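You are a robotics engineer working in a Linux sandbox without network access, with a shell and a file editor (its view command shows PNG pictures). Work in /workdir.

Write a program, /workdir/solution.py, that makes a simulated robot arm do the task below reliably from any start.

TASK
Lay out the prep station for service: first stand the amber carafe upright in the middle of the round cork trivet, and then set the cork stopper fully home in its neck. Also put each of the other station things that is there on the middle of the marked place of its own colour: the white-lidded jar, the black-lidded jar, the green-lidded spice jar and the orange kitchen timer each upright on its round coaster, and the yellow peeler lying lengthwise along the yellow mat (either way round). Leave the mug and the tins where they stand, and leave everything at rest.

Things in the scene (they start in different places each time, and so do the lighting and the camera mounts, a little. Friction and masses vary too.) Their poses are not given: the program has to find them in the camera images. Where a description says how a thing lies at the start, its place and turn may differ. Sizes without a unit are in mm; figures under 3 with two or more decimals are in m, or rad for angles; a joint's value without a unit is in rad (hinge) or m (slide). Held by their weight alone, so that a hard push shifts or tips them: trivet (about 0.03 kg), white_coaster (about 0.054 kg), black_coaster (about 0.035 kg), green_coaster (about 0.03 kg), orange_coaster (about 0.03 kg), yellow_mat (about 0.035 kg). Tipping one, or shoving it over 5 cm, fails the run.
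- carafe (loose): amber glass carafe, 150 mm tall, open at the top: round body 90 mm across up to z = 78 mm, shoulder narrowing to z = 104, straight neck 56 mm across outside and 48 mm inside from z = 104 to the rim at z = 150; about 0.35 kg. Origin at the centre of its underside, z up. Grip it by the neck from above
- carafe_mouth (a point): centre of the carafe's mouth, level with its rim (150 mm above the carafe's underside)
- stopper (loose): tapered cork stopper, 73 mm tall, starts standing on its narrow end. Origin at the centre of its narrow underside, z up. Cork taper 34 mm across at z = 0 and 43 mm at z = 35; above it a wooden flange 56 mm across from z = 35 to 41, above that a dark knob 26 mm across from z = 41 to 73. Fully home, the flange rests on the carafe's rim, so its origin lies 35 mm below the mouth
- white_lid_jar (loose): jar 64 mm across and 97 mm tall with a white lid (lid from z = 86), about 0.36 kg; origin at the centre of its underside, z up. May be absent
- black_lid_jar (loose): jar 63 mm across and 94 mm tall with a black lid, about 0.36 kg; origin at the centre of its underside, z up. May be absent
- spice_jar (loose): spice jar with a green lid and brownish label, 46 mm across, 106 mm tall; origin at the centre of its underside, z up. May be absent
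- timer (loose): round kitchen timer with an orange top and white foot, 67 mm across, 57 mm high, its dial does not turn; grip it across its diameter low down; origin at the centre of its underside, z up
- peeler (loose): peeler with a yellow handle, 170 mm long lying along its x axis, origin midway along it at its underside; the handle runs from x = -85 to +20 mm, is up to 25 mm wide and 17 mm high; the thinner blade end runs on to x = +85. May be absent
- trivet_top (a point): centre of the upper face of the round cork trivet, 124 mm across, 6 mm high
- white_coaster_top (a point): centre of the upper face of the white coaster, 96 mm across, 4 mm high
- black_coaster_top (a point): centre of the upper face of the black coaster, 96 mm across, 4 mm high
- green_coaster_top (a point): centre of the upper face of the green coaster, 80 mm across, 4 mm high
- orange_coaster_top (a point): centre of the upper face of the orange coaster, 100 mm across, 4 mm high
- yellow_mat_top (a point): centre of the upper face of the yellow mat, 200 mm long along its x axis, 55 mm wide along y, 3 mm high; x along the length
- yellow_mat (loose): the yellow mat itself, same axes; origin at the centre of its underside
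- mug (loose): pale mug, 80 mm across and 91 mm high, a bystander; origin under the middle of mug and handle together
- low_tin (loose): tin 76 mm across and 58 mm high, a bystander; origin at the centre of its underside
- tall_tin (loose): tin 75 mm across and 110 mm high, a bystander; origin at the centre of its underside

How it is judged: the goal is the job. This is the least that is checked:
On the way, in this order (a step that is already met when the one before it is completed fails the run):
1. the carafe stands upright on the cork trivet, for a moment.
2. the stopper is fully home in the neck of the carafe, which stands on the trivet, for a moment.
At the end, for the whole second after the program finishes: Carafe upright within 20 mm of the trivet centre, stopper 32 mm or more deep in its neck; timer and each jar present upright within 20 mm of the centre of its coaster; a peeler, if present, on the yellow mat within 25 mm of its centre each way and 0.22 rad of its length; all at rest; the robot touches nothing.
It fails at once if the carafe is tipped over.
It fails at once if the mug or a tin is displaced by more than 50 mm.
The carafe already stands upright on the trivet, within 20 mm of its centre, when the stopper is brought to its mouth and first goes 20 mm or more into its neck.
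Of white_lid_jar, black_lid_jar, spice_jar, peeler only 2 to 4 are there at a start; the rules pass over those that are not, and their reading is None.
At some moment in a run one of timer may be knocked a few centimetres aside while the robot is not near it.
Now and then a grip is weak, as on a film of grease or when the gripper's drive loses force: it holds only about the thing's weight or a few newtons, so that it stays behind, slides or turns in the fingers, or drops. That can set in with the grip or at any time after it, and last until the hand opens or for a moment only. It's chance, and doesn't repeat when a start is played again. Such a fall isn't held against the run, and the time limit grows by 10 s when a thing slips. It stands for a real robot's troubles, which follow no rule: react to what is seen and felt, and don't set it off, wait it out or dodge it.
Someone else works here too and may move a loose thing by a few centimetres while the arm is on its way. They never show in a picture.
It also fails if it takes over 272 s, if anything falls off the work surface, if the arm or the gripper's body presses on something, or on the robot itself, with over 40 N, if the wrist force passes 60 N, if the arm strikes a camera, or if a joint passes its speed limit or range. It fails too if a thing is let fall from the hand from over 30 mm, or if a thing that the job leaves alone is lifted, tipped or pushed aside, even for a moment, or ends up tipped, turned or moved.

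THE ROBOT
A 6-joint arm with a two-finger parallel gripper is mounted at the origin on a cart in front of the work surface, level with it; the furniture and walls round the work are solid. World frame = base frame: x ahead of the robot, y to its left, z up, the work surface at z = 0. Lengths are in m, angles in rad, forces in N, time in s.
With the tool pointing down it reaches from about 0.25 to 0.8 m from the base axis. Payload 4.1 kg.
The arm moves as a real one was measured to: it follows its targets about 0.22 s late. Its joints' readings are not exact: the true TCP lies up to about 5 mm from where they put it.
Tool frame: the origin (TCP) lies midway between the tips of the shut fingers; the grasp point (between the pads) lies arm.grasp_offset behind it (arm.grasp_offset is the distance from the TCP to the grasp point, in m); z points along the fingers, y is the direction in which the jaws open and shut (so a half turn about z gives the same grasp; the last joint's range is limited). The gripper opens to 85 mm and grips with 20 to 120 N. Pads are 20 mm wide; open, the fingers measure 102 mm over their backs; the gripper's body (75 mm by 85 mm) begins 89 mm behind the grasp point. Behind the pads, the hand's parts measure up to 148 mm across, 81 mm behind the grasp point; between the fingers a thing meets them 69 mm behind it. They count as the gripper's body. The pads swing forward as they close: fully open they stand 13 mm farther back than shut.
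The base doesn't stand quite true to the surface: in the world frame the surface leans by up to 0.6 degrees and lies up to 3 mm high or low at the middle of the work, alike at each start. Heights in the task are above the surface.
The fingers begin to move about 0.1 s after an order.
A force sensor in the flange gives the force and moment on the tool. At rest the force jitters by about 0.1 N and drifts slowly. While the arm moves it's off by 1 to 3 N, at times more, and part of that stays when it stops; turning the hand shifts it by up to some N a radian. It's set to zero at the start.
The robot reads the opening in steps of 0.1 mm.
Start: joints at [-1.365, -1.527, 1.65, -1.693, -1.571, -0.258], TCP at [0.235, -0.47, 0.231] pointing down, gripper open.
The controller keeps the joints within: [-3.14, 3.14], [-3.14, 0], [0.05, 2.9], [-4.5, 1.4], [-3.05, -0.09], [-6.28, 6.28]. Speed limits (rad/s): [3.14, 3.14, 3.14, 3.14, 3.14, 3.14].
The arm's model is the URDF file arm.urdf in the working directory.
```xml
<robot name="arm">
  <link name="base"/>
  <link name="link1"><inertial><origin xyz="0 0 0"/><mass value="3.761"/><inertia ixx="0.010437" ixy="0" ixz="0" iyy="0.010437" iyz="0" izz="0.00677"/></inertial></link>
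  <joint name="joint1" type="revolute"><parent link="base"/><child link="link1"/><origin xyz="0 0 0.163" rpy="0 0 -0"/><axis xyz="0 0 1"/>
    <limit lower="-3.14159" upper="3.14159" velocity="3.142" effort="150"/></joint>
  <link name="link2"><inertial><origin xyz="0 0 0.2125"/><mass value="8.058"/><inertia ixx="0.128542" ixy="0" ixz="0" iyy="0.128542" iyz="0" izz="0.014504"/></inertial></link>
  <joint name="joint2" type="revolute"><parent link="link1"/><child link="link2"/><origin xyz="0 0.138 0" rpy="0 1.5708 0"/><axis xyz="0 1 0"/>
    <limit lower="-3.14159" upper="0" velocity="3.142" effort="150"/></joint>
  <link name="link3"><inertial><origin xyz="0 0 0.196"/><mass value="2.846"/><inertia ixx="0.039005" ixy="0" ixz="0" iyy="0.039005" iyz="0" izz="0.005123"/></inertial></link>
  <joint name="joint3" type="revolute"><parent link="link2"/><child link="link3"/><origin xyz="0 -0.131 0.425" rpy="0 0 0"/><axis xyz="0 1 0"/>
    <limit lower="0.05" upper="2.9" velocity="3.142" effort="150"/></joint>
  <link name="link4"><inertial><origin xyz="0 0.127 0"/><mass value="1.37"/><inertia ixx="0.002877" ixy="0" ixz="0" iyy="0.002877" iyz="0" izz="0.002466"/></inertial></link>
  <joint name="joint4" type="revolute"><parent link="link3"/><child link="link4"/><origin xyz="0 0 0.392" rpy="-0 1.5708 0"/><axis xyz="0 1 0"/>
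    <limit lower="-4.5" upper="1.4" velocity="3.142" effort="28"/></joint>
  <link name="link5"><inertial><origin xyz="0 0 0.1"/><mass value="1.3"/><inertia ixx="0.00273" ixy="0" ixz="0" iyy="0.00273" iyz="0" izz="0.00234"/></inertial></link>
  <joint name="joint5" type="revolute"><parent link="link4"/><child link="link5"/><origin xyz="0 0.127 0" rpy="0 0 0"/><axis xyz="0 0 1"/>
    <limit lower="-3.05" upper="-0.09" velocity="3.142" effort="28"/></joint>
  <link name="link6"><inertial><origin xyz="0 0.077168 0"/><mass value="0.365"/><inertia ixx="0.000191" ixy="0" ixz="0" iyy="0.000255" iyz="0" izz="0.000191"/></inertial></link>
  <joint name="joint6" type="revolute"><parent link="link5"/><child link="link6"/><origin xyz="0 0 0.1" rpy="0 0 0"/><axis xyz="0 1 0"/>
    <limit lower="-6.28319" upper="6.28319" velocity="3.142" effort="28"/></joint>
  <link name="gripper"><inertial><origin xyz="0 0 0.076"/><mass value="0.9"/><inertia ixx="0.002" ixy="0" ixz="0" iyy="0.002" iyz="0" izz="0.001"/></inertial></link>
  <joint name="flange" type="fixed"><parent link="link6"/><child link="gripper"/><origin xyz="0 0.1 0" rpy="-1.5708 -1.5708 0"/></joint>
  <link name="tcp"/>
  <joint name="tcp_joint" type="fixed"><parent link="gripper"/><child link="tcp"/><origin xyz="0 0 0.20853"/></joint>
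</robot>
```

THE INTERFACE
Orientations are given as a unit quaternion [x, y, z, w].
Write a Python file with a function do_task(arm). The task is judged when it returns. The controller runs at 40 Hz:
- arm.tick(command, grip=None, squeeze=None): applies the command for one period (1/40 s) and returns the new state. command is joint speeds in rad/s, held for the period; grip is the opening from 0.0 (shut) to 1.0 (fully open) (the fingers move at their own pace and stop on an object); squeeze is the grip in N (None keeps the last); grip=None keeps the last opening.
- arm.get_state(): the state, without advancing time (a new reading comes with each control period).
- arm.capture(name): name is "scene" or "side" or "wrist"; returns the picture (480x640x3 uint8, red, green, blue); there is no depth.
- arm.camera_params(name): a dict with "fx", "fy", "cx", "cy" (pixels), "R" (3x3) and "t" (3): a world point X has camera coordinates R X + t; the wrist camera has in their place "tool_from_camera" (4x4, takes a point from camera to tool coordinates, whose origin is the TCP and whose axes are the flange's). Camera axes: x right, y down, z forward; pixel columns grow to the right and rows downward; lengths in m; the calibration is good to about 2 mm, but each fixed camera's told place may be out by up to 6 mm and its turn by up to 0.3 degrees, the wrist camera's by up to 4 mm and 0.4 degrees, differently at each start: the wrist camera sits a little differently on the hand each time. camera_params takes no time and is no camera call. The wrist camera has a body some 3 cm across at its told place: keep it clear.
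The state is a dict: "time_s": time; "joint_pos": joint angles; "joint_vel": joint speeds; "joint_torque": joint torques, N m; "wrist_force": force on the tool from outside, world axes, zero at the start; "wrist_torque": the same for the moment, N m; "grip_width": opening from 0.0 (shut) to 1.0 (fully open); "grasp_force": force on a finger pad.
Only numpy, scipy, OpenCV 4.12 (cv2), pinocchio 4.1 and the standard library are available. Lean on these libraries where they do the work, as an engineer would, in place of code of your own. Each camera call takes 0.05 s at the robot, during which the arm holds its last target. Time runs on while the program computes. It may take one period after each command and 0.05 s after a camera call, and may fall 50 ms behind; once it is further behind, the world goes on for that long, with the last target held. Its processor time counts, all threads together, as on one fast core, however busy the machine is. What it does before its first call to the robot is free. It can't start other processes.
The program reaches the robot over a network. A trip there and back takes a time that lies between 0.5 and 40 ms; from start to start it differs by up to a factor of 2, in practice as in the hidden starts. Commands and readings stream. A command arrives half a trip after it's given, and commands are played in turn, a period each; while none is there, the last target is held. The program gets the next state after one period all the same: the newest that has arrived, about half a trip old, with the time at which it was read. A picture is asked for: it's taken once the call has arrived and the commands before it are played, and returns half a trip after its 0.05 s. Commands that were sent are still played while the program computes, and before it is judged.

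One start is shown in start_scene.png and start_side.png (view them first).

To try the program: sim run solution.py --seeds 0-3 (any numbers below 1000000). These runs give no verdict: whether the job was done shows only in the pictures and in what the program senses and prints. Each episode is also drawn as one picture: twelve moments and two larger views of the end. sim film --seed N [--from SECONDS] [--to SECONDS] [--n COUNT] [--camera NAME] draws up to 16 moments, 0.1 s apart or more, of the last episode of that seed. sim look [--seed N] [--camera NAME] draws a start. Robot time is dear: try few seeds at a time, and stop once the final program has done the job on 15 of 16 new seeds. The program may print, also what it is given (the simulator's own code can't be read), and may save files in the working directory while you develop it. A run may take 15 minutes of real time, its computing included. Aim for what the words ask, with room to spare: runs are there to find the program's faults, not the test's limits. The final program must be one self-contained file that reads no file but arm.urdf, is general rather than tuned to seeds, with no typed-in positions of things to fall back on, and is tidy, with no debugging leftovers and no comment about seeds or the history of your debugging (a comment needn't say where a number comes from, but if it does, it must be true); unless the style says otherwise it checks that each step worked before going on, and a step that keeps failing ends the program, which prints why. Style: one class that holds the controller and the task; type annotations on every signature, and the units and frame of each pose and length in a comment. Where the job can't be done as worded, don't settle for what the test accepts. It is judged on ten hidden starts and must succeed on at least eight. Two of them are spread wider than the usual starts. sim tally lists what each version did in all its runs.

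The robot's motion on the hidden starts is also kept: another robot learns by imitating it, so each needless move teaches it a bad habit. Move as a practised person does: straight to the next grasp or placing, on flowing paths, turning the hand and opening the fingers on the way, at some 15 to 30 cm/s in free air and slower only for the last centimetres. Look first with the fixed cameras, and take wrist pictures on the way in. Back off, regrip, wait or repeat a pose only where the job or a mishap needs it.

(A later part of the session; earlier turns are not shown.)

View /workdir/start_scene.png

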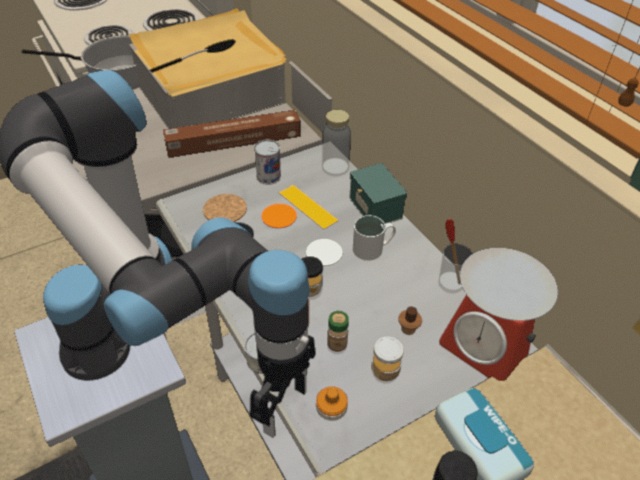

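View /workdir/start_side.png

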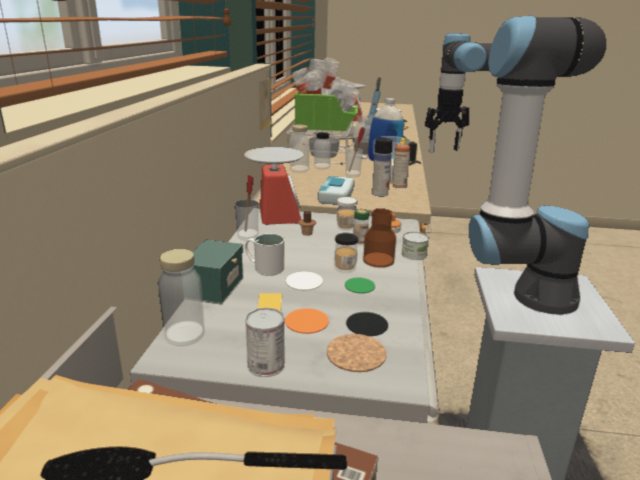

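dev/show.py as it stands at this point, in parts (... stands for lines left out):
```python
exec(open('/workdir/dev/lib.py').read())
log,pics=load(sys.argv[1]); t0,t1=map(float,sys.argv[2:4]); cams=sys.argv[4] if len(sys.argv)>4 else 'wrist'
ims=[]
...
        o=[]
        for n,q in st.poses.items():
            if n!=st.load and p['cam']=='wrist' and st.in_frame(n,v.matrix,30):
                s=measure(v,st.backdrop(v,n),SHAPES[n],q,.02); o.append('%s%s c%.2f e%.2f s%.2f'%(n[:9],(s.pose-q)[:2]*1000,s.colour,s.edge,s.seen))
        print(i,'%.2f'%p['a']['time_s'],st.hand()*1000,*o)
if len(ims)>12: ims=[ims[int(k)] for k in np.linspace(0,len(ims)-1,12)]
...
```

```bash
cd /workdir; cp dev/p3_task.py dev/p3_old.py; python - <<'E'
def rep(a,b):
    global s
    assert a in s,a
    s=s.replace(a,b)
s=open('dev/p1_vision.py').read()
rep('''    "white_lid_jar": Shape((drum(4, 30, 27, 29, "other", 0.3, False),''','''    "white_lid_jar": Shape((drum(5, 30, 28, 30, "other", 0.3),''')
rep('''

# ---------------------------------------------------------------------------- pictures''','''
# For things that can fall over: the height (m) on their axis at which they are then gripped, the
# slope (rad) of that axis when they lie, and the width (m) that the gripper reads there.
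FALLEN = {"stopper": (0.038, 0.30, 0.054), "spice_jar": (0.055, 0.0, 0.044), "timer": (0.028, 0.0, 0.065),
          "white_lid_jar": (0.048, 0.0, 0.062), "black_lid_jar": (0.048, 0.0, 0.062)}


def laid_down(shape: Shape, middle: float, slope: float) -> Shape:
    """A round thing on its side, top towards +x at a slope (rad), origin under the axis point `middle` (m)."""
    turn = pin.rpy.rpyToMatrix(0.0, np.pi / 2 - slope, 0.0).T
    shift = (0, 0, shape.radius) - np.array([0, 0, middle]) @ turn
    parts = tuple(part._replace(corners=part.corners @ turn + shift, inner=part.inner @ turn + shift, sharp=True)
                  for part in shape.parts if np.ptp(part.corners[:, 2]) > 0.002)
    return Shape(parts, shape.radius, 2 * shape.radius, (0.015 - middle, 0.0, shape.height - middle - 0.015), 2 * np.pi)


LYING = {name: laid_down(SHAPES[name], middle, slope) for name, (middle, slope, _) in FALLEN.items()}


# ---------------------------------------------------------------------------- pictures''')
rep("int(np.clip(np.ptp(part.corners[:, 0]) * 600, 8, 48))","int(np.clip(np.ptp(part.corners[:, :2], axis=0).max() * 600, 8, 48))")
open('dev/p1_vision.py','w').write(s)

s=open('dev/p2_robot.py').read()
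rep("[0.010, pad + 0.004, tip + 0.088, 0.011, 0.012]","[0.010, pad + 0.004, tip + 0.086, 0.011, 0.013]")
rep("[0.005, pad + 0.021, tip + 0.090, 0.011, 0.010]","[0.005, pad + 0.021, tip + 0.088, 0.011, 0.012]")
rep("[0.0, 0.0, 0.330, 0.065, 0.065],","[0.0, 0.0, 0.320, 0.150, 0.070],        # wrist joints")
a=s.index("def turning("); b=s.index("def arch(")
s=s[:a]+'''def strain(poses: Array, yaw: Any) -> Array:
    """For each hand pose, the cost of turning to it from a yaw (rad) and of how awkward it is for the arm."""
    twist = poses[:, 3] - np.arctan2(poses[:, 1], poses[:, 0])
    back = np.sin(poses[:, 4:]) * np.c_[np.cos(poses[:, 3]), np.sin(poses[:, 3])]
    wrist = np.linalg.norm(poses[:, :2] + 0.31 * back, axis=1)
    inward = np.maximum(-np.sin(poses[:, 4]) * np.cos(twist), 0)
    return (0.25 * np.abs(poses[:, 3] - yaw) + 0.1 * twist ** 2 + 2 * inward ** 2
            + 100 * np.maximum(np.abs(wrist - 0.55) - 0.22, 0))


'''+s[b:]
rep("(-0.028, -0.012, -0.046)","(-0.028, -0.012, -0.046, -0.064)")
rep('"yellow_mat", 0.021, 0.048','"yellow_mat", 0.021, 0.044')
rep("    width: float    ","    width: float    ")
open('dev/p2_robot.py','w').write(s)
E
cat > dev/p3_task.py <<'E'


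# ---------------------------------------------------------------------------- the robot at work
class PrepStation:
    """The arm's controller and the task.

    The hand follows the smoothed trail of a point, the carrot, that runs along a route of hand poses.
    The route may be changed on the way, and pictures are worked through in slices between commands.
    """

    def __init__(self, arm: Any) -> None:
        self.arm = arm
        self.model = pin.buildModelFromUrdf("arm.urdf")
        self.data = self.model.createData()
        self.tcp = self.model.getFrameId("tcp")
        self.state = arm.get_state()
        self.joints = np.array(self.state["joint_pos"])         # joint targets, rad
        self.pushes = deque([self.state["wrist_force"][2]], maxlen=12)  # latest upward forces, N
        self.carrot = np.zeros(5)                               # hand pose
        self.carrot = self.hand()
        self.trail = deque([self.carrot] * len(TAPS), maxlen=len(TAPS))
        self.route: deque[tuple[Array, float]] = deque()        # hand pose, speed towards it in m/s
        self.opening = FULL_OPENING                             # as ordered, m
        self.mount = np.zeros(3)                                # wrist camera's mount error, m, tool frame
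        self.aim = {"scene": np.zeros(2), "side": np.zeros(2)}  # fixed cameras' errors, pixels
        self.poses: dict[str, Array] = {}                       # of the things found, world
        self.exact: set[str] = set()                            # things whose pose comes from close by
        self.lying: set[str] = set()                            # things that have fallen over
        self.present: set[str] = set()                          # things that are surely in this scene
        self.load: str | None = None                            # the thing in the hand
        self.load_pose = np.zeros(4)                            # its pose, level frame, when the hand's
        self.load_lean = 0.0                                    # lean is this, rad
        self.load_width = 0.0                                   # the opening at which it is held, m
        self.load_mark: Sighting | None = None                  # how it looked when gripped, level frame
        self.slide = 0.0                                        # how far it has slid down since, m
        self.doubt = 0.0                                        # how much farther it may have slid, m
        self.survey_job: Iterator[bool] | None = None           # picture work that is under way
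        self.glance_job: Iterator[bool] | None = None

    # ------------------------------------------------------------------ motion
    def tool_frame(self, joints: Array) -> Array:
        """The tool's 4x4 pose (m, world) at the given joint angles (rad)."""
        pin.framesForwardKinematics(self.model, self.data, joints)
        return self.data.oMf[self.tcp].homogeneous.copy()

    def hand(self) -> Array:
        """The measured hand pose."""
        frame = self.tool_frame(self.state["joint_pos"])
        yaw = self.carrot[3] + wrap(np.arctan2(frame[0, 1], -frame[1, 1]) - self.carrot[3])
        return np.r_[frame[:3, 3], yaw, np.arctan2(-frame[2, 0], -frame[2, 2])]

    def width(self) -> float:
        """The measured opening, m."""
        return self.state["grip_width"] * FULL_OPENING

    def solve(self, pose: Array) -> Array:
        """The joint angles (rad) next to the present targets that give a hand pose."""
        joints, axes = self.joints.copy(), tool_axes(pose[3], pose[4])
        for _ in range(3):
            frame = self.tool_frame(joints)
            error = np.r_[pose[:3] - frame[:3, 3], pin.log3(axes @ frame[:3, :3].T)]
            jacobian = pin.computeFrameJacobian(self.model, self.data, joints, self.tcp, pin.LOCAL_WORLD_ALIGNED)
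            joints += np.linalg.solve(jacobian.T @ jacobian + 1e-5 * np.eye(6), jacobian.T @ error)
        return np.clip(joints, self.model.lowerPositionLimit + 0.02, self.model.upperPositionLimit - 0.02)

    def advance(self) -> None:
        """Move the carrot along the route by one period."""
        left = 1 / RATE
        while self.route and left > 0:
            target, speed = self.route[0]
            step = target - self.carrot
            needed = max(np.linalg.norm(step[:3]) / speed, abs(step[3]) / TURN_RATE, abs(step[4]) / LEAN_RATE)
            self.carrot = self.route.popleft()[0] if needed <= left else self.carrot + step * left / needed
            left -= needed
        self.trail.append(self.carrot)

    def command(self, periods: int = 1) -> None:
        """Send one command that covers so many periods of the route."""
        for _ in range(periods):
            self.advance()
        speeds = (self.solve(TAPS @ np.array(self.trail)) - self.joints) * RATE
        speeds /= max(1.0, np.abs(speeds).max() / JOINT_SPEED)
        self.joints += speeds / RATE
        self.state = self.arm.tick(speeds, grip=self.opening / FULL_OPENING, squeeze=SQUEEZE)
        self.pushes.append(self.state["wrist_force"][2])

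    def tick(self) -> None:
        """One control period: a command, then a slice of any picture work that is under way."""
        self.command()
        until = time.process_time() + 0.008
        while (self.glance_job or self.survey_job) and time.process_time() < until:
            if self.glance_job:
                self.glance_job = self.glance_job if next(self.glance_job, False) else None
            else:
                self.survey_job = self.survey_job if next(self.survey_job, False) else None

    def wait(self, seconds: float) -> None:
        """Let the motion and the picture work go on for a time (s)."""
        for _ in range(round(seconds * RATE)):
            self.tick()

    def stop_at(self, pose: Array) -> None:
        """Drop the route and hold a hand pose close to the present one."""
        self.route.clear()
        self.carrot = pose
        self.trail.extend([pose] * len(TAPS))

    def halt(self, rise: float = 0.0) -> None:
        """Stop at once, `rise` (m) above where the hand is."""
        self.stop_at(self.hand() + (0, 0, rise, 0, 0))

    def brake(self) -> None:
        """Let the hand run out gently."""
        self.stop_at(TAPS @ np.array(self.trail))

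    def push(self) -> float:
        """By how much (N) the upward force on the tool exceeds that of the last moments."""
        return self.pushes[-1] - np.median(self.pushes)

    def run_route(self, limit: float) -> bool:
        """Run the route to its end, unless a push of `limit` (N) from below stops it; whether one did."""
        rest, deadline = np.median(self.pushes), self.state["time_s"] + MOVE_TIME
        while (self.route or np.linalg.norm(self.hand()[:3] - self.carrot[:3]) > 0.0015) and not self.slipped():
            self.tick()
            if self.pushes[-1] - rest > limit:
                self.halt(0.0003)
                return True
            if self.state["time_s"] > deadline:
                raise RuntimeError("the arm does not get to where it is sent")
        return False

    # ------------------------------------------------------------------ room
    def shape(self, name: str) -> Shape:
        """A thing's shape as it now stands or lies."""
        return LYING[name] if name in self.lying else SHAPES[name]

    def obstacles(self, without: tuple[str, ...] = (), lowest: float = 0.01) -> Array:
        """Upright cylinders (x, y, radius, top, margin), m, world, for all things higher than `lowest` (m)."""
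        without = (*without, self.load)
        if "carafe" in without and self.in_place("stopper"):
            without = (*without, "stopper")
        rows = [np.c_[FIXTURES, np.full(len(FIXTURES), MARGIN)]]
        for name, pose in self.poses.items():
            if name not in without and SHAPES[name].height > lowest:
                cylinders = columns(self.shape(name), pose)
                rows.append(np.c_[cylinders, np.full(len(cylinders), BYSTANDERS.get(name, MARGIN))])
        return np.vstack(rows)

    def bulk(self, opening: float) -> Array:
        """The hand at an opening (m) and the underside of its load as blobs, as for `hand_bulk`."""
        if self.load is None:
            return hand_bulk(opening)
        cylinders = columns(SHAPES[self.load], self.load_pose)
        centres = np.c_[cylinders[:, :2], np.full(len(cylinders), self.load_pose[2] - self.doubt)]
        centres = centres @ pin.rpy.rpyToMatrix(0.0, self.load_lean, 0.0)
        return np.vstack([hand_bulk(opening), np.c_[centres, cylinders[:, 2], np.zeros(len(cylinders))]])

    def plan(self, goal: Array, rise: float, descent: float, without: tuple[str, ...] = ()) -> None:
        """Route the hand up by `rise` (m), across to `descent` (m) above the hand pose `goal`, and down."""
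        start, above = self.carrot + (0, 0, rise, 0, 0), goal + (0, 0, descent, 0, 0)
        path = find_path(start, above, self.bulk(self.opening), self.obstacles(without), bool(self.load))
        left = np.r_[np.cumsum(np.linalg.norm(np.diff(path[::-1, :3], axis=0), axis=1))[::-1], 0]
        left += path[-1, 2] - above[2]
        self.route = deque([(path[0], CLIMB)])
        self.route.extend((pose, min(CRUISE, 0.14 + 1.5 * distance)) for pose, distance in zip(path[1:], left[1:]))
        self.route.extend([(above, CLIMB), (goal, LOWER if self.load else NEAR)])

    def blocked(self, without: tuple[str, ...]) -> bool:
        """Whether something, the named things apart, is now known to be in the way of the route."""
        if len(self.route) < 6:
            return False
        poses = np.array([pose for pose, _ in self.route])[1:-2]
        gap, free = clearances(self.bulk(self.opening), poses, self.obstacles(without))
        return bool(np.any((gap < 0.001) & (free < 0.008)))

    def bend(self, shift: Array) -> None:
        """Shift the route by a small change of hand pose, blended in over its next 2 cm."""
        share, last, route = 0.0, self.carrot, deque()
        for pose, speed in self.route or [(self.carrot, NEAR)]:
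            length = np.linalg.norm(pose[:3] - last[:3])
            if share < 1 and length > 0.02:
                route.append((last + (pose - last) * 0.01 / length + shift, speed))
            share, last = min(1.0, share + length / 0.02), pose
            route.append((pose + share * shift, speed))
        route[-1] = (last + shift, route[-1][1])
        self.route = route

    def way_out(self) -> float:
        """How far (m) the hand must go straight up to be clear of what is between or beside its fingers."""
        obstacles = self.obstacles()
        near = np.linalg.norm(obstacles[:, :2] - self.carrot[:2], axis=1) < obstacles[:, 2] + MARGIN
        return max(0.0, obstacles[near, 3].max(initial=0.0) + 0.022 - self.carrot[2])

    # ------------------------------------------------------------------ pictures
    def snap(self, camera: str) -> tuple[Array, Array]:
        """A picture and the joint angles (rad) when it was taken; the route runs on across the call."""
        self.command(2)
        before = self.state
        picture = self.arm.capture(camera)
        after = self.arm.get_state()
        self.command(2)
        times = [before["time_s"], after["time_s"]]
        joints = np.array([before["joint_pos"], after["joint_pos"]])
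        return picture, np.array([np.interp(times[1] - SHUTTER, times, angles) for angles in joints.T])

    def wrist_matrix(self) -> Array:
        """The 3x4 matrix that takes the tool frame (m) to the wrist camera's pixels."""
        params = self.arm.camera_params("wrist")
        placed = np.array(params["tool_from_camera"])
        placed[:3, 3] += self.mount
        return lens(params) @ np.linalg.inv(placed)[:3]

    def view(self, camera: str, picture: Array, joints: Array) -> View:
        """Make a picture that was taken at the given joint angles (rad) ready to measure in."""
        frame, robot = self.tool_frame(joints), np.zeros((480, 640), np.uint8)
        if camera == "wrist":
            frame[:3, :3] = frame[:3, :3] @ pin.rpy.rpyToMatrix(0.0, 0.0, WRIST_ROLL)
            matrix = self.wrist_matrix() @ np.linalg.inv(frame)
        else:
            params = self.arm.camera_params(camera)
            intrinsics = lens(params)
            intrinsics[:2, 2] += self.aim[camera]
            matrix = intrinsics @ np.c_[params["R"], params["t"]]
            for joint, first, last, radius in LINKS:
                ends = np.array([self.data.oMi[joint].act(np.array(end, float)) for end in (first, last)])
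                depth = max(np.min(ends @ matrix[2, :3] + matrix[2, 3]), 0.2)
                cv2.line(robot, *np.rint(project(matrix, ends)).astype(int).tolist(), 2,
                         int(2 * radius * params["fx"] / depth))
        for part in SHAPES[self.load].parts if self.load else ():
            corners = to_world(part.corners * 1.04, self.load_pose) @ tool_axes(0.0, self.load_lean)
            paint(robot, project(matrix @ frame, corners), 1)
        for corners in finger_boxes(self.width()):
            paint(robot, project(matrix @ frame, corners), 2)
        return make_view(camera, picture, matrix, cv2.dilate(robot, np.ones((5, 5))))

    def look(self, camera: str) -> View:
        """A new view from a camera."""
        return self.view(camera, *self.snap(camera))

    def backdrop(self, view: View, without: str) -> Backdrop:
        """What all known things but one should look like in a view."""
        return make_backdrop(view, [(self.shape(name), pose) for name, pose in self.poses.items()
                                    if name not in (without, self.load)])

    def resting(self, name: str, pose: Array) -> Array:
        """A thing's pose (world) with the height put right for what is under it."""
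        height = surface(pose)
        for other, below in self.poses.items():
            shape = SHAPES[other]
            if shape.height < 0.01 < SHAPES[name].height:
                if np.linalg.norm(columns(shape, below)[:, :2] - pose[:2], axis=1).min() < shape.radius + 0.01:
                    height = max(height, surface(pose) + shape.height)
            elif (name, other) == ("stopper", "carafe") and np.linalg.norm(below[:2] - pose[:2]) < 0.02:
                height = below[2] + shape.height - STOPPER_DEPTH
        return np.array([pose[0], pose[1], height, pose[3]])

    # ------------------------------------------------------------------ surveys of the whole table
    def align(self, view: View) -> Iterator[bool]:
        """Correct a fixed camera's aim, in this view too, by the things that were measured from close by."""
        errors = []
        for name in sorted(self.exact):
            if name in self.exact and name != self.load:
                known = self.poses[name]
                sighting = measure(view, self.backdrop(view, name), self.shape(name), known, 0.012)
                if merit(sighting) > 0.6 and sighting.seen > 0.8:
                    errors.append(project(view.matrix, sighting.pose[:3]) - project(view.matrix, known[:3]))
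                yield True
        if len(errors) >= 2:
            self.aim[view.camera] += np.median(errors, axis=0)
            view.matrix[:2] += np.outer(np.median(errors, axis=0), view.matrix[2])

    def search(self, name: str, shape: Shape, views: list[View],
               backdrops: list[Backdrop]) -> Generator[bool, None, list[Finding]]:
        """Search the whole table for a thing of the given shape; returns the few likeliest findings."""
        axes = [np.arange(low + 0.01, high, 0.01) for low, high in zip(TABLE_LOW, TABLE_HIGH)]
        cells = np.stack(np.meshgrid(*axes, indexing="ij"), axis=-1)  # (x, y), m, world
        free = np.ones(cells.shape[:2], bool)
        for x, y, radius in (self.obstacles((name,)) if shape.height > 0.01 else FIXTURES)[:, :3]:
            free &= np.hypot(cells[..., 0] - x, cells[..., 1] - y) > radius + shape.radius - 0.025
        if shape.period:  # there is a turn to try as well, so keep to where its colour is unexplained
            part, hint = max(shape.parts, key=lambda part: part.weight * np.ptp(part.corners)), np.zeros_like(free)
            for view, backdrop in zip(views, backdrops):
                index = flat_index(project(view.matrix, np.dstack([cells, np.full(free.shape, shape.height / 2)])))
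                hint |= ((view.bits.ravel()[index] & part.colour > 0) & (view.robot.ravel()[index] == 0)
                         & (backdrop.colour.ravel()[index] & (part.colour | VAGUE * (shape.height > 0.02)) == 0))
            free &= cv2.dilate(hint.astype(np.uint8), np.ones((9, 9))) > 0
        turns = np.arange(0, shape.period, np.pi / 12) if shape.period else np.zeros(1)
        scores = np.zeros((len(turns), *free.shape), np.float32)
        for view, backdrop in zip(views, backdrops):
            middle = view.eye[:2] if view.camera == "wrist" else (TABLE_LOW + TABLE_HIGH) / 2
            for number, turn in enumerate(turns):
                layer = np.full(free.shape, -1, np.float32)
                layer[free] = colour_scores(view, backdrop, shape, np.r_[middle, 0, turn], cells[free] - middle)
                scores[number] += layer + cv2.dilate(layer, np.ones((3, 3)))
                yield True
        findings = []
        for _ in range(4):
            number, row, column = np.unravel_index(np.argmax(scores), scores.shape)
            scores[:, np.linalg.norm(cells - cells[row, column], axis=2) < 0.035] = -9
            guess = self.resting(name, np.r_[cells[row, column], 0, turns[number]])
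            findings.append(find(views, backdrops, shape, guess))
            yield True
        return findings

    def locate(self, name: str, views: list[View]) -> Generator[bool, None, None]:
        """Check a thing's pose against some views, and search for the thing if they do not confirm it."""
        known, shape = self.poses.get(name), self.shape(name)
        backdrops = [self.backdrop(view, name) for view in views]
        findings, stay = [], -np.inf
        if known is not None:
            findings.append(find(views, backdrops, shape, known))
            stay = sum(merit(fit_outline(view, backdrop, shape, known, np.array([0.004, 0.004, 0, 0])))
                       for view, backdrop in zip(views, backdrops))
            yield True
        if not findings or findings[0].merit < 1.0:
            for finding in (yield from self.search(name, SHAPES[name], views, backdrops)):
                far = known is not None and np.linalg.norm(finding.pose[:2] - known[:2]) > 0.07
                findings.append(finding._replace(merit=finding.merit - 0.15 * far))
        if name in LYING and name in self.present and name not in self.exact:
            findings += yield from self.search(name, LYING[name], views, backdrops)
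        if self.poses.get(name) is not known or name == self.load:
            return  # there has been newer word of it in the meantime
        best = max(findings, key=lambda finding: finding.merit)
        if name in self.exact:
            moved = best.merit > max(stay + 0.3, FOUND) and np.linalg.norm(best.pose[:2] - known[:2]) > 0.012
        else:
            moved = best.merit > FOUND
        if moved:
            self.poses[name] = self.resting(name, best.pose)
            self.exact.discard(name)
            self.lying = self.lying - {name} if best.shape is SHAPES[name] else self.lying | {name}
        elif known is not None and best.merit < FOUND and stay < -0.15 and name not in BYSTANDERS:
            del self.poses[name]
            self.exact.discard(name)

    def survey(self, views: list[View], names: list[str]) -> Iterator[bool]:
        """Bring the poses of the named things up to date from some views, a slice at a time."""
        for view in views:
            if view.camera in self.aim:
                yield from self.align(view)
        for name in names:
            if name != self.load:
                yield from self.locate(name, views)

    def most_wanted(self, first: str) -> list[str]:
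        """All things' names: the given one, those not yet found, those only roughly known, then the rest."""
        return sorted(SHAPES, key=lambda name: (name != first, name in self.poses, name in self.exact))

    def look_round(self, names: list[str], cameras: tuple[str, ...], height: float) -> None:
        """Raise the empty hand clear, to `height` (m, world) at least, and survey the named things."""
        self.survey_job = self.glance_job = None
        self.route.append((self.carrot + (0, 0, max(self.way_out(), height - self.carrot[2]), 0, 0), CLIMB))
        self.run_route(np.inf)
        self.survey_job = self.survey([self.look(camera) for camera in cameras], names)
        while self.survey_job:
            self.tick()

    # ------------------------------------------------------------------ looks from close by
    def in_frame(self, name: str, matrix: Array, border: float) -> bool:
        """Whether a thing's middle is more than `border` pixels inside the picture of a 3x4 camera matrix."""
        pixel = project(matrix, self.poses[name][:3] + (0, 0, 0.7 * self.shape(name).height))
        return bool(border < pixel[0] < 640 - border and border < pixel[1] < 450 - border)

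    def refine(self, view: View, name: str, reach: float, least_seen: float) -> bool | None:
        """Measure a thing in a wrist view within `reach` (m) of where it should be.

        Returns whether it was found, or None if less than the share `least_seen` of it can be seen.
        """
        if name not in self.poses or not self.in_frame(name, view.matrix, 0):
            return None
        shape, known, backdrop = self.shape(name), self.poses[name], self.backdrop(view, name)
        guesses = [known]
        if name == "peeler":  # from afar its blade may have been put on the wrong end of the handle
            guesses.append(np.r_[to_world(np.array([-0.065, 0, 0]), known), known[3] + np.pi])
        best = max((measure(view, backdrop, shape, guess, 0.01) for guess in guesses), key=merit)
        if reach > 0.01 and (best.edge < 0.6 or best.colour < 0.7 * best.seen):
            wider = measure(view, backdrop, shape, best.pose, reach)
            best = wider if merit(wider) > merit(best) + 0.05 and wider.edge > best.edge - 0.02 else best
        if best.seen < least_seen:
            return None
        if best.edge < (0.38 if best.seen > 0.5 else 0.55) or best.colour < 0:
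            return False
        if (self.load, name) == ("stopper", "carafe") and (
                best.seen < 0.7 or np.linalg.norm(best.pose[:2] - known[:2]) < 0.006):
            return True  # where it was set down is known better than a picture in passing tells
        self.poses[name] = self.resting(name, best.pose)
        if np.linalg.eigvalsh(best.hold)[0] > FIRM:
            self.exact.add(name)
        return True

    def refine_others(self, view: View, done: str) -> Iterator[bool]:
        """Measure the things in a wrist view, all but `done`, that are only roughly known so far."""
        for name in list(self.poses):
            if name not in (done, self.load, *self.exact):
                self.refine(view, name, 0.025, 0.7)
                yield True

    def fit_load(self, view: View, pose: Array, limits: tuple[float, float, float, float]) -> Sighting:
        """Measure the load in a wrist view near `pose` (level frame), within limits as for `fit_outline`."""
        matrix = self.wrist_matrix()
        matrix[:, :3] = matrix[:, :3] @ tool_axes(0.0, self.load_lean).T
        view = view._replace(matrix=matrix, eye=-np.linalg.solve(matrix[:, :3], matrix[:, 3]), robot=view.robot >> 1)
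        return fit_outline(view, BLANK, SHAPES[self.load], pose, np.array(limits))

    def check_load(self, view: View) -> None:
        """Tell from a wrist view whether the load has slid or turned in the fingers, and allow for it."""
        mark = self.load_mark
        now = self.fit_load(view, mark.pose - (0, 0, self.slide, 0), (0.001, 0.0, 0.004, 0.0))
        lower = max((self.fit_load(view, mark.pose - (0, 0, slide, 0), (0.002, 0.0, 0.005, 0.0))
                     for slide in np.arange(self.slide + 0.009, 0.05, 0.009)),
                    key=lambda sighting: sighting.edge, default=now)
        self.debug = np.array([(mark.pose[2] - lower.pose[2]) * 1000, lower.edge * 100, now.edge * 100, mark.edge * 100])
        if lower.edge > max(now.edge + 0.06, 0.8 * mark.edge):
            self.load_pose[2] -= mark.pose[2] - lower.pose[2] - self.slide
            self.slide, self.doubt = mark.pose[2] - lower.pose[2], 0.005
            print(f"The {self.load} has slid {self.slide * 1000:.0f} mm in the fingers.")
        elif now.edge < 0.7 * mark.edge:
            self.doubt = 0.02

    def glance(self, name: str, reach: float) -> bool | None:
        """Take a wrist picture, check the load in it and seek a thing within `reach` (m), as `refine` does."""
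        view = self.look("wrist")
        if self.load:
            self.check_load(view)
        self.command()
        self.glance_job = self.refine_others(view, name)
        return self.refine(view, name, reach, 0.25 if self.load else 0.4)

    def wants_picture(self, watched: str, distance: float, waited: float) -> bool:
        """Whether a wrist picture is due, `distance` (m) from the goal and `waited` (s) after the last one."""
        if self.load:
            lighter = self.push() > max(2.0, 0.6 * GRIPS[self.load].weight)
            return waited > (0.15 if lighter else 0.4 if distance < 0.15 else 0.6)
        matrix = self.wrist_matrix() @ np.linalg.inv(self.tool_frame(self.state["joint_pos"]))
        return waited > 0.4 and distance < 0.16 and self.in_frame(watched, matrix, 50)

    # ------------------------------------------------------------------ choosing hand poses
    def grip(self, name: str) -> Grip:
        """How a thing is gripped as it now stands or lies."""
        if name in self.lying:
            width = FALLEN[name][2]
            return GRIPS[name]._replace(width=width, opening=min(FULL_OPENING, width + 0.03))
        return GRIPS[name]

    def goal_pose(self, name: str) -> Array:
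        """The pose (world) at which a thing belongs."""
        place = GRIPS[name].place
        return self.poses[place] + (0, 0, SHAPES[place].height - STOPPER_DEPTH * (name == "stopper"), 0)

    def grasp_options(self, name: str) -> tuple[Array, Array]:
        """The ways to take a thing, as hand poses in the thing's frame, and what each costs in itself."""
        grip = self.grip(name)
        if name in self.lying:  # leaning towards its top, so that the hand can tip it upright
            past, radius = BITE + swing_back(grip.width), SHAPES[name].radius
            ways = [(-past * np.sin(lean), 0, radius - past * np.cos(lean), yaw, lean * np.cos(yaw), 2 * abs(lean - 0.7))
                    for lean in (0.4, 0.55, 0.7, 0.85) for yaw in (0, np.pi)]
        elif SHAPES[name].period:  # the hand leans along it only to keep clear of a neighbour
            ways = [(x, 0, grip.height + 0.008 * abs(np.sin(lean)), yaw, lean, 0.3 * rank + 1.5 * abs(lean))
                    for rank, x in enumerate(grip.along) for yaw in (0, np.pi) for lean in (0, -0.35, 0.35, -0.6, 0.6)]
        else:
            ways = [(0, 0, grip.height, yaw, 0, 0) for yaw in ALL_YAWS]
        return np.array(ways)[:, :5], np.array(ways)[:, 5]

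    def best_grasp(self, name: str) -> tuple[Array, float]:
        """The best hand pose in a thing's frame at which to take it, and the cost of taking and placing."""
        grip, (options, cost) = self.grip(name), self.grasp_options(name)
        poses = hand_poses(options, self.poses[name])
        cost += crowding(hand_bulk(grip.opening), poses, self.obstacles((name,))) + strain(poses, self.carrot[3])
        if grip.place in self.poses and name not in self.lying:
            ends = [hand_poses(options, self.goal_pose(name) + (0, 0, 0, turn)) for turn in (0, np.pi)]
            bulk, obstacles = hand_bulk(grip.width + RELEASE), self.obstacles((name, grip.place))
            if SHAPES[name].period:
                cost += np.min([crowding(bulk, end, obstacles) + strain(end, poses[:, 3]) for end in ends], axis=0)
            else:
                cost += crowding(bulk, ends[0], obstacles).min()
            taken = columns(SHAPES[name], self.goal_pose(name))[:, None]
            gaps = np.linalg.norm(taken[..., :2] - obstacles[:, :2], axis=2) - taken[..., 2] - obstacles[:, 2]
            cost += 20 * (gaps.min() < 0)  # its place is taken: better to move something else first
        return options[np.argmin(cost)], float(cost.min())

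    def release_options(self, turns: Array) -> Array:
        """Hand poses, in the frame of a pose, that put the load on that pose turned by each of `turns` (rad)."""
        return np.array([(*to_world(-self.load_pose[:3], np.array([0, 0, 0, yaw])), yaw, self.load_lean)
                         for yaw in turns - self.load_pose[3]])

    def best_release(self, name: str) -> Array:
        """The best hand pose, in the frame of the goal pose, at which to set the load down."""
        options = self.release_options(np.array([0, np.pi]) if SHAPES[name].period else ALL_YAWS)
        poses, grip = hand_poses(options, self.goal_pose(name)), GRIPS[name]
        cost = crowding(hand_bulk(grip.width + RELEASE), poses, self.obstacles((grip.place,)))
        return options[np.argmin(cost + strain(poses, self.carrot[3]))] + (0, 0, -self.slide, 0, 0)

    def follower(self, choose: Callable[[], Array], anchor: Callable[[], Array]) -> Callable[[bool], Array]:
        """An `aim` for `close_in`: the hand pose that `choose` gives in the frame of the pose `anchor`."""
        relative, yaw = np.zeros(5), 0.0

        def aim(anew: bool) -> Array:
            nonlocal relative, yaw
            relative = choose() if anew else relative
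            pose = hand_poses(relative, anchor())
            yaw = pose[3] if anew else yaw + wrap(pose[3] - yaw)
            return np.r_[pose[:3], yaw, pose[4]]

        return aim

    # ------------------------------------------------------------------ picking and placing
    def slipped(self) -> bool:
        """Whether the fingers have lost the load."""
        return self.load is not None and abs(self.width() - self.load_width) > 0.005

    def should_regrip(self) -> bool:
        """Whether the pads have lost most of their force while the load is just above a clear spot."""
        if self.load is None or self.state["grasp_force"] > 0.65 * SQUEEZE or self.slipped():
            return False
        hand = self.hand()
        if hand[2] + self.load_pose[2] + self.slide - surface(hand) > 0.03:
            return False
        gap, _ = clearances(self.bulk(self.width())[len(hand_bulk(0.0)):], np.array([hand, self.trail[-10]]),
                            self.obstacles())
        return bool(gap.min() > 0.002)

    def close_in(self, watched: str, aim: Callable[[bool], Array], rise: float, hover: float, blind: float) -> bool:
        """Travel to the hand pose that `aim` gives, correcting by wrist pictures of the watched thing.

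        `aim(True)` chooses the pose anew, `aim(False)` follows the thing with the last choice. The hand
        first goes up by `rise` and at the end comes straight down from `hover` above the goal (both m).
        True is returned `blind` (m) above the goal with the hand still moving, False with the hand stopped.
        """
        without, lying = (watched,) if self.load else (), watched in self.lying
        goal, risen = aim(True), self.carrot[2] + rise
        opening = self.opening if self.load else self.grip(watched).opening
        self.plan(goal, rise, hover, without)
        last_look = began = self.state["time_s"]
        seen = False
        while self.state["time_s"] < began + MOVE_TIME:
            self.tick()
            hand, now = self.hand(), self.state["time_s"]
            distance = np.linalg.norm(hand[:2] - goal[:2])
            landing = distance < 0.004 and all(pose[2] <= self.carrot[2] + 0.002 for pose, _ in self.route)
            if hand[2] > risen - 0.015:
                self.opening, risen = opening, 0.0
            if self.push() > BUMP or (landing and hand[2] < goal[2] + blind and not (seen or self.load)):
                self.halt(0.003)
                return False
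            if landing and hand[2] < goal[2] + blind:
                return True
            if self.wants_picture(watched, distance, now - last_look) if watched in self.poses else False:
                found = self.glance(watched, 0.055)
                last_look, seen = now, seen if found is None else found
            if watched not in self.poses or lying != (watched in self.lying) or self.slipped():
                break
            if (distance > 0.02 and self.should_regrip()) if self.load else (seen and self.in_place(watched)):
                break
            shift = aim(False) - goal
            size = max(np.linalg.norm(shift[:3]), 0.05 * abs(shift[3]))
            late = distance < 0.03 and self.carrot[2] < goal[2] + hover
            if size > (0.006 if late else 0.02) or shift[2] > 0.008 or self.blocked(without):
                if late:
                    self.halt()
                goal = aim(True)
                self.plan(goal, max(risen - self.carrot[2], shift[2], 0), hover, without)
            elif size > 0.0005:
                self.bend(shift)
                goal = goal + shift
        self.brake()
        return False

    def take_hold(self, name: str, pose: Array) -> bool:
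        """Shut the fingers on a thing at `pose` (world) and note how it is held; whether it is."""
        grip, rest = self.grip(name), np.median(self.pushes)
        self.opening = 0.0
        pictures = [(camera, *self.snap(camera)) for camera in self.aim]
        widths: deque[float] = deque(maxlen=3)
        for count in range(round(1.5 * RATE)):
            self.tick()
            widths.append(self.width())
            if self.pushes[-1] - rest > 14 and not self.route:  # the pads dip as they close: give way
                self.route.append((self.carrot + (0, 0, 0.0015, 0, 0), NEAR))
            if count > 0.1 * RATE and np.ptp(widths) < 0.0004:
                break
        if abs(self.width() - grip.width) > 0.006:
            print(f"The fingers closed to {self.width() * 1000:.0f} mm, so not on the {name}.")
            return False
        hand = self.hand()
        ahead = (pose[:2] - hand[:2]) @ (np.cos(hand[3]), np.sin(hand[3]))
        self.present.add(name)
        self.load, self.load_width, self.load_lean = name, self.width(), self.carrot[4]
        self.load_pose = np.array([ahead, 0, pose[2] - hand[2], np.pi * round((pose[3] - hand[3]) / np.pi)])
        self.slide = self.doubt = 0.0
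        if name not in self.lying:
            view = self.look("wrist")
            self.load_pose[0] = self.fit_load(view, self.load_pose, (0.004, 0.001, 0.0, 0.0)).pose[0]
            self.load_mark = self.fit_load(view, self.load_pose, (0.001, 0.0, 0.004, 0.0))
        self.survey_job = self.survey([self.view(*picture) for picture in pictures], self.most_wanted(grip.place))
        return True

    def let_go(self) -> None:
        """Open the fingers, and note the load as standing under the hand."""
        name, hand = self.load, self.hand()
        stoppered = name == "carafe" and self.in_place("stopper")
        self.load, self.opening = None, min(FULL_OPENING, self.load_width + RELEASE)
        self.poses[name] = self.resting(name, np.r_[to_world(self.load_pose[:3], hand), hand[3] + self.load_pose[3]])
        self.exact.add(name)
        if stoppered:
            self.poses["stopper"] = self.goal_pose("stopper")

    def pick(self, name: str) -> bool:
        """Go to a thing and grip it; whether it is in the hand."""
        top = self.shape(name).height
        if name == "carafe" and self.in_place("stopper"):
            top += SHAPES["stopper"].height - STOPPER_DEPTH
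        aim = self.follower(lambda: self.best_grasp(name)[0], lambda: self.poses[name])
        depth = top - self.grasp_options(name)[0][:, 2].min() - swing_back(self.grip(name).opening)
        if not self.close_in(name, aim, self.way_out(), depth + 0.045, depth + 0.015):
            return False
        goal, pose = aim(False), self.poses[name]
        if self.run_route(6.0):
            self.route.append((self.carrot + (0, 0, 0.003, 0, 0), NEAR))
            if self.carrot[2] > goal[2] + 0.005:
                print(f"The hand met something on its way to the {name}.")
                return False
        return self.take_hold(name, pose)

    def regrip(self, name: str) -> bool:
        """Stand the load down where the hand is and grip it afresh; whether it is in the hand again."""
        print(f"The grip on the {name} is weak: gripping it again.")
        floor = self.resting(name, np.r_[to_world(self.load_pose[:3], self.carrot), 0])[2]
        down = np.r_[self.carrot[:2], floor - self.load_pose[2] - self.slide, self.carrot[3:]]
        self.route.append((down, 0.03))
        self.run_route(2.0 + GRIPS[name].weight)
        if self.slipped():
            return False
        self.let_go()
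        self.wait(0.25)
        self.route.append((down, LOWER))
        self.run_route(6.0)
        return self.take_hold(name, self.poses[name])

    def place(self, name: str) -> bool:
        """Carry the load to its place and lower it until it stands; whether it is there, still held."""
        grip, depth = GRIPS[name], STOPPER_DEPTH * (name == "stopper")
        aim = self.follower(lambda: self.best_release(name),
                            lambda: self.goal_pose(name) + (0, 0, 0.003 + self.slide + self.doubt, 0))
        for _ in range(4):
            if grip.place not in self.poses:
                self.look_round([grip.place], ALL_CAMERAS, 0.0)
            elif self.close_in(grip.place, aim, 0.028, depth + 0.026, depth + 0.012):
                short = aim(False)
                self.route.append((short - (0, 0, 0.013 + self.doubt, 0, 0), CREEP))
                self.run_route(2.0 + 0.6 * grip.weight)
                print(name, "touch", (self.hand() - short)[:3] * 1000, self.debug)
                if self.slipped():
                    return False
                if self.hand()[2] < short[2] + 0.004:
                    return True
                self.check_load(self.look("wrist"))
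                if grip.place in self.poses and self.hand()[2] < aim(False)[2] + 0.004:
                    return True
                print(f"The {name} met something above its place.")
            elif self.slipped() or (self.should_regrip() and not self.regrip(name)):
                return False
            else:
                self.check_load(self.look("wrist"))
        raise RuntimeError(f"the {name} cannot be brought down on the {grip.place}")

    def stand_up(self, name: str) -> bool:
        """Tip the load, gripped lying, upright and lower it on a clear spot; whether it is there, still held."""
        middle, slope, _ = FALLEN[name]
        self.load_lean -= np.sign(self.load_lean) * (np.pi / 2 - slope)
        past = BITE + swing_back(self.load_width)
        self.load_pose = np.array([past * np.sin(self.load_lean), 0, past * np.cos(self.load_lean) - middle, 0])
        self.lying.discard(name)
        spots = np.clip(self.carrot[:2] + grid(np.linspace(-0.12, 0.12, 7)), TABLE_LOW + 0.06, TABLE_HIGH - 0.06)
        options = self.release_options(ALL_YAWS[::3])
        poses = np.vstack([hand_poses(options, np.r_[spot, surface(spot), 0]) for spot in spots])
        cost = crowding(self.bulk(FULL_OPENING), poses, self.obstacles(lowest=0.0)) + strain(poses, self.carrot[3])
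        goal = poses[np.argmin(cost + 3 * np.linalg.norm(poses[:, :2] - self.carrot[:2], axis=1))]
        self.plan(goal + (0, 0, 0.012, 0, 0), 0.07, 0.04)
        if not self.run_route(BUMP) and not self.slipped():
            self.route.append((goal - (0, 0, 0.015, 0, 0), CREEP))
            self.run_route(2.0 + 0.6 * GRIPS[name].weight)
        return not self.slipped()

    # ------------------------------------------------------------------ the task
    def in_place(self, name: str) -> bool:
        """Whether a thing is known to be on the middle of its place, the right way up and round."""
        if name not in self.poses or GRIPS[name].place not in self.poses or name in self.lying:
            return False
        error = self.poses[name] - self.goal_pose(name)
        turned = SHAPES[name].period and abs(wrap(error[3], np.pi)) > 0.12
        return np.linalg.norm(error[:2]) < 0.012 and not turned

    def next_thing(self) -> str | None:
        """What to move next: the carafe, the stopper, then whatever is easiest to get at and to place."""
        todo = [name for name in GRIPS if not self.in_place(name)
                and (name in self.poses or name in self.present or name not in OPTIONAL)]
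        for name in ("carafe", "stopper"):
            if name in todo:
                return name
        costs = {name: self.best_grasp(name)[1] + np.linalg.norm(self.poses[name][:2] - self.carrot[:2])
                 + ORDER_BIAS.get(name, 0) if name in self.poses else np.inf for name in todo}
        return min(costs, key=costs.get, default=None)

    def seek(self, name: str) -> None:
        """Look round from above the other half of the table, for a thing that is hidden from here."""
        print(f"The {name} is not in sight: looking for it.")
        x, y = (TABLE_LOW + TABLE_HIGH) / 2 + (-0.05, -0.22 * np.sign(self.carrot[1]))
        self.plan(np.array([x, y, 0.3, np.arctan2(y, x), 0]), self.way_out(), 0.0)
        self.run_route(BUMP)
        self.look_round(self.most_wanted(name), ALL_CAMERAS, 0.3)

    def move(self, name: str) -> None:
        """One try at bringing a thing to its place; afterwards the poses tell what came of it."""
        needed = (name, GRIPS[name].place)
        while self.survey_job and not all(thing in self.poses for thing in needed):
            self.tick()
        missing = [thing for thing in needed if thing not in self.poses]
        if missing:
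            self.seek(missing[0])
            return
        picked = self.pick(name)
        if picked and (self.stand_up(name) if name in self.lying else self.place(name)):
            self.let_go()
            self.survey_job = self.survey([self.look(camera) for camera in self.aim], self.most_wanted("timer"))
            if self.glance(name, 0.01) is False:
                self.exact.discard(name)
            print("  off", (self.poses[name] - self.goal_pose(name))[:2] * 1000)
        elif picked or not self.in_place(name):
            print(f"The {name} slipped from the fingers." if picked else f"Looking again for the {name}.")
            self.brake()
            if self.load:
                self.let_go()
            self.opening = min(FULL_OPENING, max(self.opening, self.width() + 0.01))
            self.exact.discard(name)
            self.wait(0.25)
            self.look_round([name], ALL_CAMERAS, 0.16)

    def run(self) -> None:
        """Do the task; raises RuntimeError if a step keeps failing."""
        self.mount = mount_error(self.arm.capture("wrist"), self.wrist_matrix(), self.width())
        views = [self.look(camera) for camera in self.aim]
        list(self.survey(views, list(SHAPES)))
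        list(self.survey(views, [name for name in SHAPES if name not in (*self.poses, *OPTIONAL)]))
        tries = dict.fromkeys(GRIPS, 0)
        while True:
            if self.next_thing() is None:
                self.look_round(self.most_wanted("timer"), tuple(self.aim), OVERHEAD)
                self.look_round(["timer"], tuple(self.aim), OVERHEAD)  # it is the one that may get knocked
            name = self.next_thing()
            if name is None:
                print("Everything is in its place.")
                return
            tries[name] += 1
            print(name)
            if tries[name] > TRIES:
                raise RuntimeError(f"the {name} is still not on the {GRIPS[name].place} after {TRIES} tries")
            self.move(name)


def do_task(arm: Any) -> None:
    """Lay out the prep station, or print why that could not be done."""
    try:
        PrepStation(arm).run()
    except RuntimeError as reason:
        print(f"Stopped: {reason}.")
E
python - <<'E'
def rep(a,b):
    global s
    assert a in s,a
    s=s.replace(a,b)
s=open('dev/p1_vision.py').read()
rep("Callable, Iterator","Callable, Generator, Iterator")
a=s.index("Units and frames"); b=s.index('"""\nfrom __future__')
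s=s[:a]+'''Things are modelled as stacks of coloured convex parts. They are found by colour and measured by
outline, first with the fixed cameras and then, on the way in, with the wrist camera.

Units: lengths in m, angles in rad, forces in N, times in s, pixels as (column, row).
World frame: the robot's base, x ahead, y left, z up.
A *pose* is (x, y, z, yaw) of a thing's origin, the middle of its underside; world frame unless said.
A *hand pose* is (x, y, z, yaw, lean) of the TCP, world frame unless said: yaw is the heading of the
tool's x axis (the wrist camera's side) and lean is the hand's tilt from the vertical towards that side.
Hand frame: the tool frame turned half round its x axis, so that z points to the wrist.
Level frame: the hand frame without the lean.
'''+s[b:]
rep("def colour_tables",'''class Finding(NamedTuple):
    """A thing measured in several views."""
    shape: Shape
    pose: Array     # world
    merit: float    # summed over the views


def colour_tables''')
open('dev/p1_vision.py','w').write(s)
s=open('dev/p2_robot.py').read()
a=s.index("def fuse("); b=s.index("    information, pull, yaws")
s=s[:a]+'''def find(views: list[View], backdrops: list[Backdrop], shape: Shape, guess: Array) -> Finding:
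    """Measure a thing near a guessed pose in several views; one from low down tells little about distance."""
    sightings = [measure(view, backdrop, shape, guess, 0.012) for view, backdrop in zip(views, backdrops)]
'''+s[b:]
rep("1e-9 * sightings[0].pose[:2], []","1e-9 * guess[:2], []")
rep("    return np.r_[np.linalg.solve(information, pull), sightings[0].pose[2], max(yaws)[1]]","    pose = np.r_[np.linalg.solve(information, pull), guess[2], max(yaws)[1]]\n    return Finding(shape, pose, sum(map(merit, sightings)))")
a=s.index("def hand_axes"); b=s.index("def swing_back")
s=s[:a]+'''def tool_axes(yaw: float, lean: float) -> Array:
    """The tool frame's axes (columns, world) at a yaw and a lean (rad)."""
    return pin.rpy.rpyToMatrix(0.0, lean, yaw) * (1, -1, -1)


'''+s[b:]
a=s.index("RATE = 40.0"); b=s.index("# The arm's outline")
s=s[:a]+'''RATE = 40.0             # Hz
JOINT_SPEED = 2.8       # rad/s, the most that is ever ordered
CRUISE = 0.26           # m/s in free air
CLIMB = 0.18            # m/s straight up or down in free air
NEAR = 0.10             # m/s down to a grasp
LOWER = 0.05            # m/s down with a load
CREEP = 0.008           # m/s until the load touches
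TURN_RATE = 1.3         # rad/s
LEAN_RATE = 0.7         # rad/s
MOVE_TIME = 15.0        # s after which a move is given up
TRIES = 6               # per thing
FULL_OPENING = 0.085    # m
PAD_LENGTH = 0.062      # m
RELEASE = 0.020         # m by which the fingers open to let go
BITE = 0.012            # m from the fingertips to the axis of a lying thing that they hold
SQUEEZE = 24.0          # N; low, so that a load that meets something slides before the wrist is overloaded
BUMP = 9.0              # N of sudden push that mean a collision
SHUTTER = 0.05          # s from a picture's moment to the first reading after it
WRIST_ROLL = -0.013     # rad about the tool's z by which wrist pictures are turned; fitted to overlapping ones
OVERHEAD = 0.135        # m, world: height of the TCP that clears all things but the carafe
HEADROOM = 0.028        # m kept between what is moved and whatever it passes over
MARGIN = 0.02           # m kept between what is moved and whatever it passes by
ALL_YAWS = np.arange(0, 2 * np.pi, np.pi / 24)  # rad, tried for round things
'''+s[b:]
rep("MARGINS = {","BYSTANDERS = {")
open('dev/p2_robot.py','w').write(s)
s=open('dev/wrap.py').read()
rep("exact=set(p.exact))","exact=set(p.exact),lying=set(p.lying),load_lean=p.load_lean)")
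rep("p=r.st=PrepStation(r)","p=r.st=PrepStation(r); p.debug=None")
open('dev/wrap.py','w').write(s)
s=open('dev/lib.py').read()
rep("st.exact=set(p['exact'])","st.exact=set(p['exact']); st.lying=set(p.get('lying',())); st.load_lean=p.get('load_lean',0.); LY.clear(); LY.update(st.lying)")
rep("class Fake:","LY=set()\nclass Fake:")
rep("for part in SHAPES[n].parts:","for part in (LYING if n in LY else SHAPES)[n].parts:")
open('dev/lib.py','w').write(s)
E
sed -i "s/SHAPES\[n\],q,.02/st.shape(n),q,.02/" dev/show.py
cat > dev/replay.py <<'E'
exec(open('/workdir/dev/lib.py').read())
# replay the fixed-camera surveys of logged runs and report each time an exact pose is overruled
for sd in sys.argv[1:]:
    log,pics=load(sd); out=[]
    for i,p in enumerate(pics[3:-1],3):
        if p['cam']=='scene' and pics[i+1]['cam']=='side':
            st,v=station(p); v2=station(pics[i+1])[1]; old=dict(st.poses); ex=set(st.exact)
            list(st.survey([v,v2],list(SHAPES)))
            for n in SHAPES:
                if n in ex and n not in st.exact or (n in old)!=(n in st.poses): out.append('%.0fs %s %s'%(p['a']['time_s'],n,'gone' if n not in st.poses else 'new' if n not in old else (st.poses[n]-old[n])[:2]*1000))
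    print(sd,out)
E
cat > dev/loadtest.py <<'E'
exec(open('/workdir/dev/lib.py').read())
for sd in sys.argv[1:]:
    log,pics=load(sd); cur=None; rows=[]
    for p in pics:
        if p['cam']!='wrist': continue
        if not p['load']: cur=None; continue
        st,v=station(p)
        if cur!=p['load']:
            cur=p['load']; lp=st.load_pose.copy(); lp[0]=st.fit_load(v,lp,(.004,.001,0.,0.)).pose[0]; mark=st.fit_load(v,lp,(.001,0,.004,0)); sl=0; continue
        st.load_mark=mark; st.slide=sl; st.check_load(v); sl=st.slide; d=st.debug
        if d[1]>d[2]-3 or st.doubt: print(sd,cur,'%.1f'%p['a']['time_s'],d,st.doubt)
E
python dev/replay.py 24 27 28 29 31; python dev/loadtest.py 24 25 26 27 28 29 30 31
```

```text
24 ['45s timer [-56.6  18.4]']
27 []
28 ['49s timer [-59.8  22.1]']
29 []
31 ['40s timer [-30.2 -11.4]']
24 carafe 5.1 [ 6.3 52.2 54.5 55.2] 0.0
24 carafe 6.8 [ 5.7 49.1 51.9 55.2] 0.0
24 stopper 14.1 [ 4.1 69.8 71.6 71.9] 0.0
24 stopper 14.8 [ 4.  66.8 69.4 71.9] 0.0
24 stopper 15.4 [ 4.1 69.3 71.3 71.9] 0.0
24 stopper 16.0 [ 3.5 68.1 71.  71.9] 0.0
24 stopper 16.8 [ 4.2 63.3 64.9 71.9] 0.0
24 peeler 23.6 [ 3.  36.6 37.6 38.2] 0.0
24 peeler 24.2 [ 2.7 38.2 39.5 38.2] 0.0
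24 peeler 25.1 [ 3.5 43.3 44.6 38.2] 0.0
25 stopper 14.1 [ 3.3 69.7 71.7 71.9] 0.0
25 stopper 14.7 [ 2.7 67.5 69.1 71.9] 0.0
25 stopper 15.3 [ 3.  69.4 71.1 71.9] 0.0
25 stopper 15.7 [ 3.  61.6 62.1 71.9] 0.0
25 stopper 16.1 [ 2.8 59.  60.2 71.9] 0.0
25 peeler 23.3 [ 2.7 45.3 46.1 45.5] 0.0
26 stopper 11.8 [ 3.5 71.5 72.1 72.2] 0.0
26 stopper 12.4 [ 5.7 71.  72.2 72.2] 0.0
26 stopper 12.9 [ 5.7 70.7 72.  72.2] 0.0
26 stopper 13.3 [ 5.7 65.3 67.2 72.2] 0.0
26 stopper 13.7 [ 5.7 65.6 65.3 72.2] 0.0
The white_lid_jar has slid 23 mm in the fingers.
26 white_lid_jar 19.6 [23.3 51.3 40.5 46.1] 0.005
26 peeler 29.0 [ 2.7 54.5 56.9 40.1] 0.0
26 peeler 29.4 [ 3.3 52.6 53.4 40.1] 0.0
26 peeler 29.9 [ 2.7 64.5 66.4 40.1] 0.0
27 stopper 13.5 [ 2.7 69.2 71.2 74.3] 0.0
The carafe has slid 44 mm in the fingers.
28 carafe 4.9 [43.8 57.5 30.1 60.9] 0.005
28 stopper 19.8 [ 2.7 68.5 70.1 75.1] 0.0
28 stopper 20.7 [ 2.7 61.9 64.1 75.1] 0.0
29 stopper 13.5 [ 2.7 68.  70.5 70.6] 0.0
29 stopper 14.2 [ 2.7 67.6 70.  70.6] 0.0
29 stopper 15.2 [ 4.  62.7 63.9 70.6] 0.0
29 stopper 16.0 [ 2.7 60.7 63.  70.6] 0.0
29 white_lid_jar 39.2 [ 2.7 44.6 46.4 45.2] 0.0
29 white_lid_jar 39.6 [ 2.7 44.8 46.3 45.2] 0.0
29 white_lid_jar 40.1 [ 2.7 48.9 49.8 45.2] 0.0
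29 spice_jar 46.3 [ 2.7 72.8 75.2 77.1] 0.0
29 spice_jar 46.9 [ 2.7 72.9 75.  77.1] 0.0
29 spice_jar 47.5 [ 2.7 70.2 73.2 77.1] 0.0
29 spice_jar 47.9 [ 2.7 72.4 75.  77.1] 0.0
29 spice_jar 48.3 [ 2.7 72.9 75.4 77.1] 0.0
29 spice_jar 48.7 [ 2.7 73.1 75.6 77.1] 0.0
30 carafe 4.7 [ 6.8 56.6 56.1 58.5] 0.0
30 carafe 5.3 [ 6.6 56.  55.5 58.5] 0.0
30 carafe 5.9 [ 6.8 53.4 53.  58.5] 0.0
30 carafe 6.5 [ 6.8 53.6 52.9 58.5] 0.0
30 carafe 7.0 [ 6.8 55.5 54.4 58.5] 0.0
30 carafe 7.3 [ 6.6 53.3 52.8 58.5] 0.0
30 stopper 14.5 [ 5.  70.1 70.5 70.8] 0.0
30 stopper 15.2 [ 5.1 66.1 65.6 70.8] 0.0
30 stopper 15.8 [ 5.  65.6 66.9 70.8] 0.0
30 stopper 16.2 [ 5.  67.4 67.1 70.8] 0.0
30 stopper 16.6 [ 4.7 61.1 60.6 70.8] 0.0
30 white_lid_jar 30.8 [ 3.  52.7 52.8 50.5] 0.0
30 white_lid_jar 31.6 [ 7.  53.4 55.7 50.5] 0.0
30 peeler 43.7 [ 2.7 35.9 38.1 38.3] 0.0
30 timer 52.1 [49.  11.5 10.5 61.4] 0.02
31 stopper 13.6 [ 2.7 65.4 66.6 72.9] 0.0
31 stopper 14.0 [ 2.7 67.6 66.  72.9] 0.0
31 stopper 14.4 [ 2.7 60.9 59.2 72.9] 0.0
31 stopper 14.8 [ 2.7 61.2 58.6 72.9] 0.0
31 white_lid_jar 46.6 [ 7.2 50.9 53.  51.9] 0.0
31 white_lid_jar 47.2 [ 7.2 50.2 52.6 51.9] 0.0
31 white_lid_jar 47.9 [ 7.  49.7 52.6 51.9] 0.0
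31 white_lid_jar 48.3 [ 7.  51.  53.4 51.9] 0.0
```

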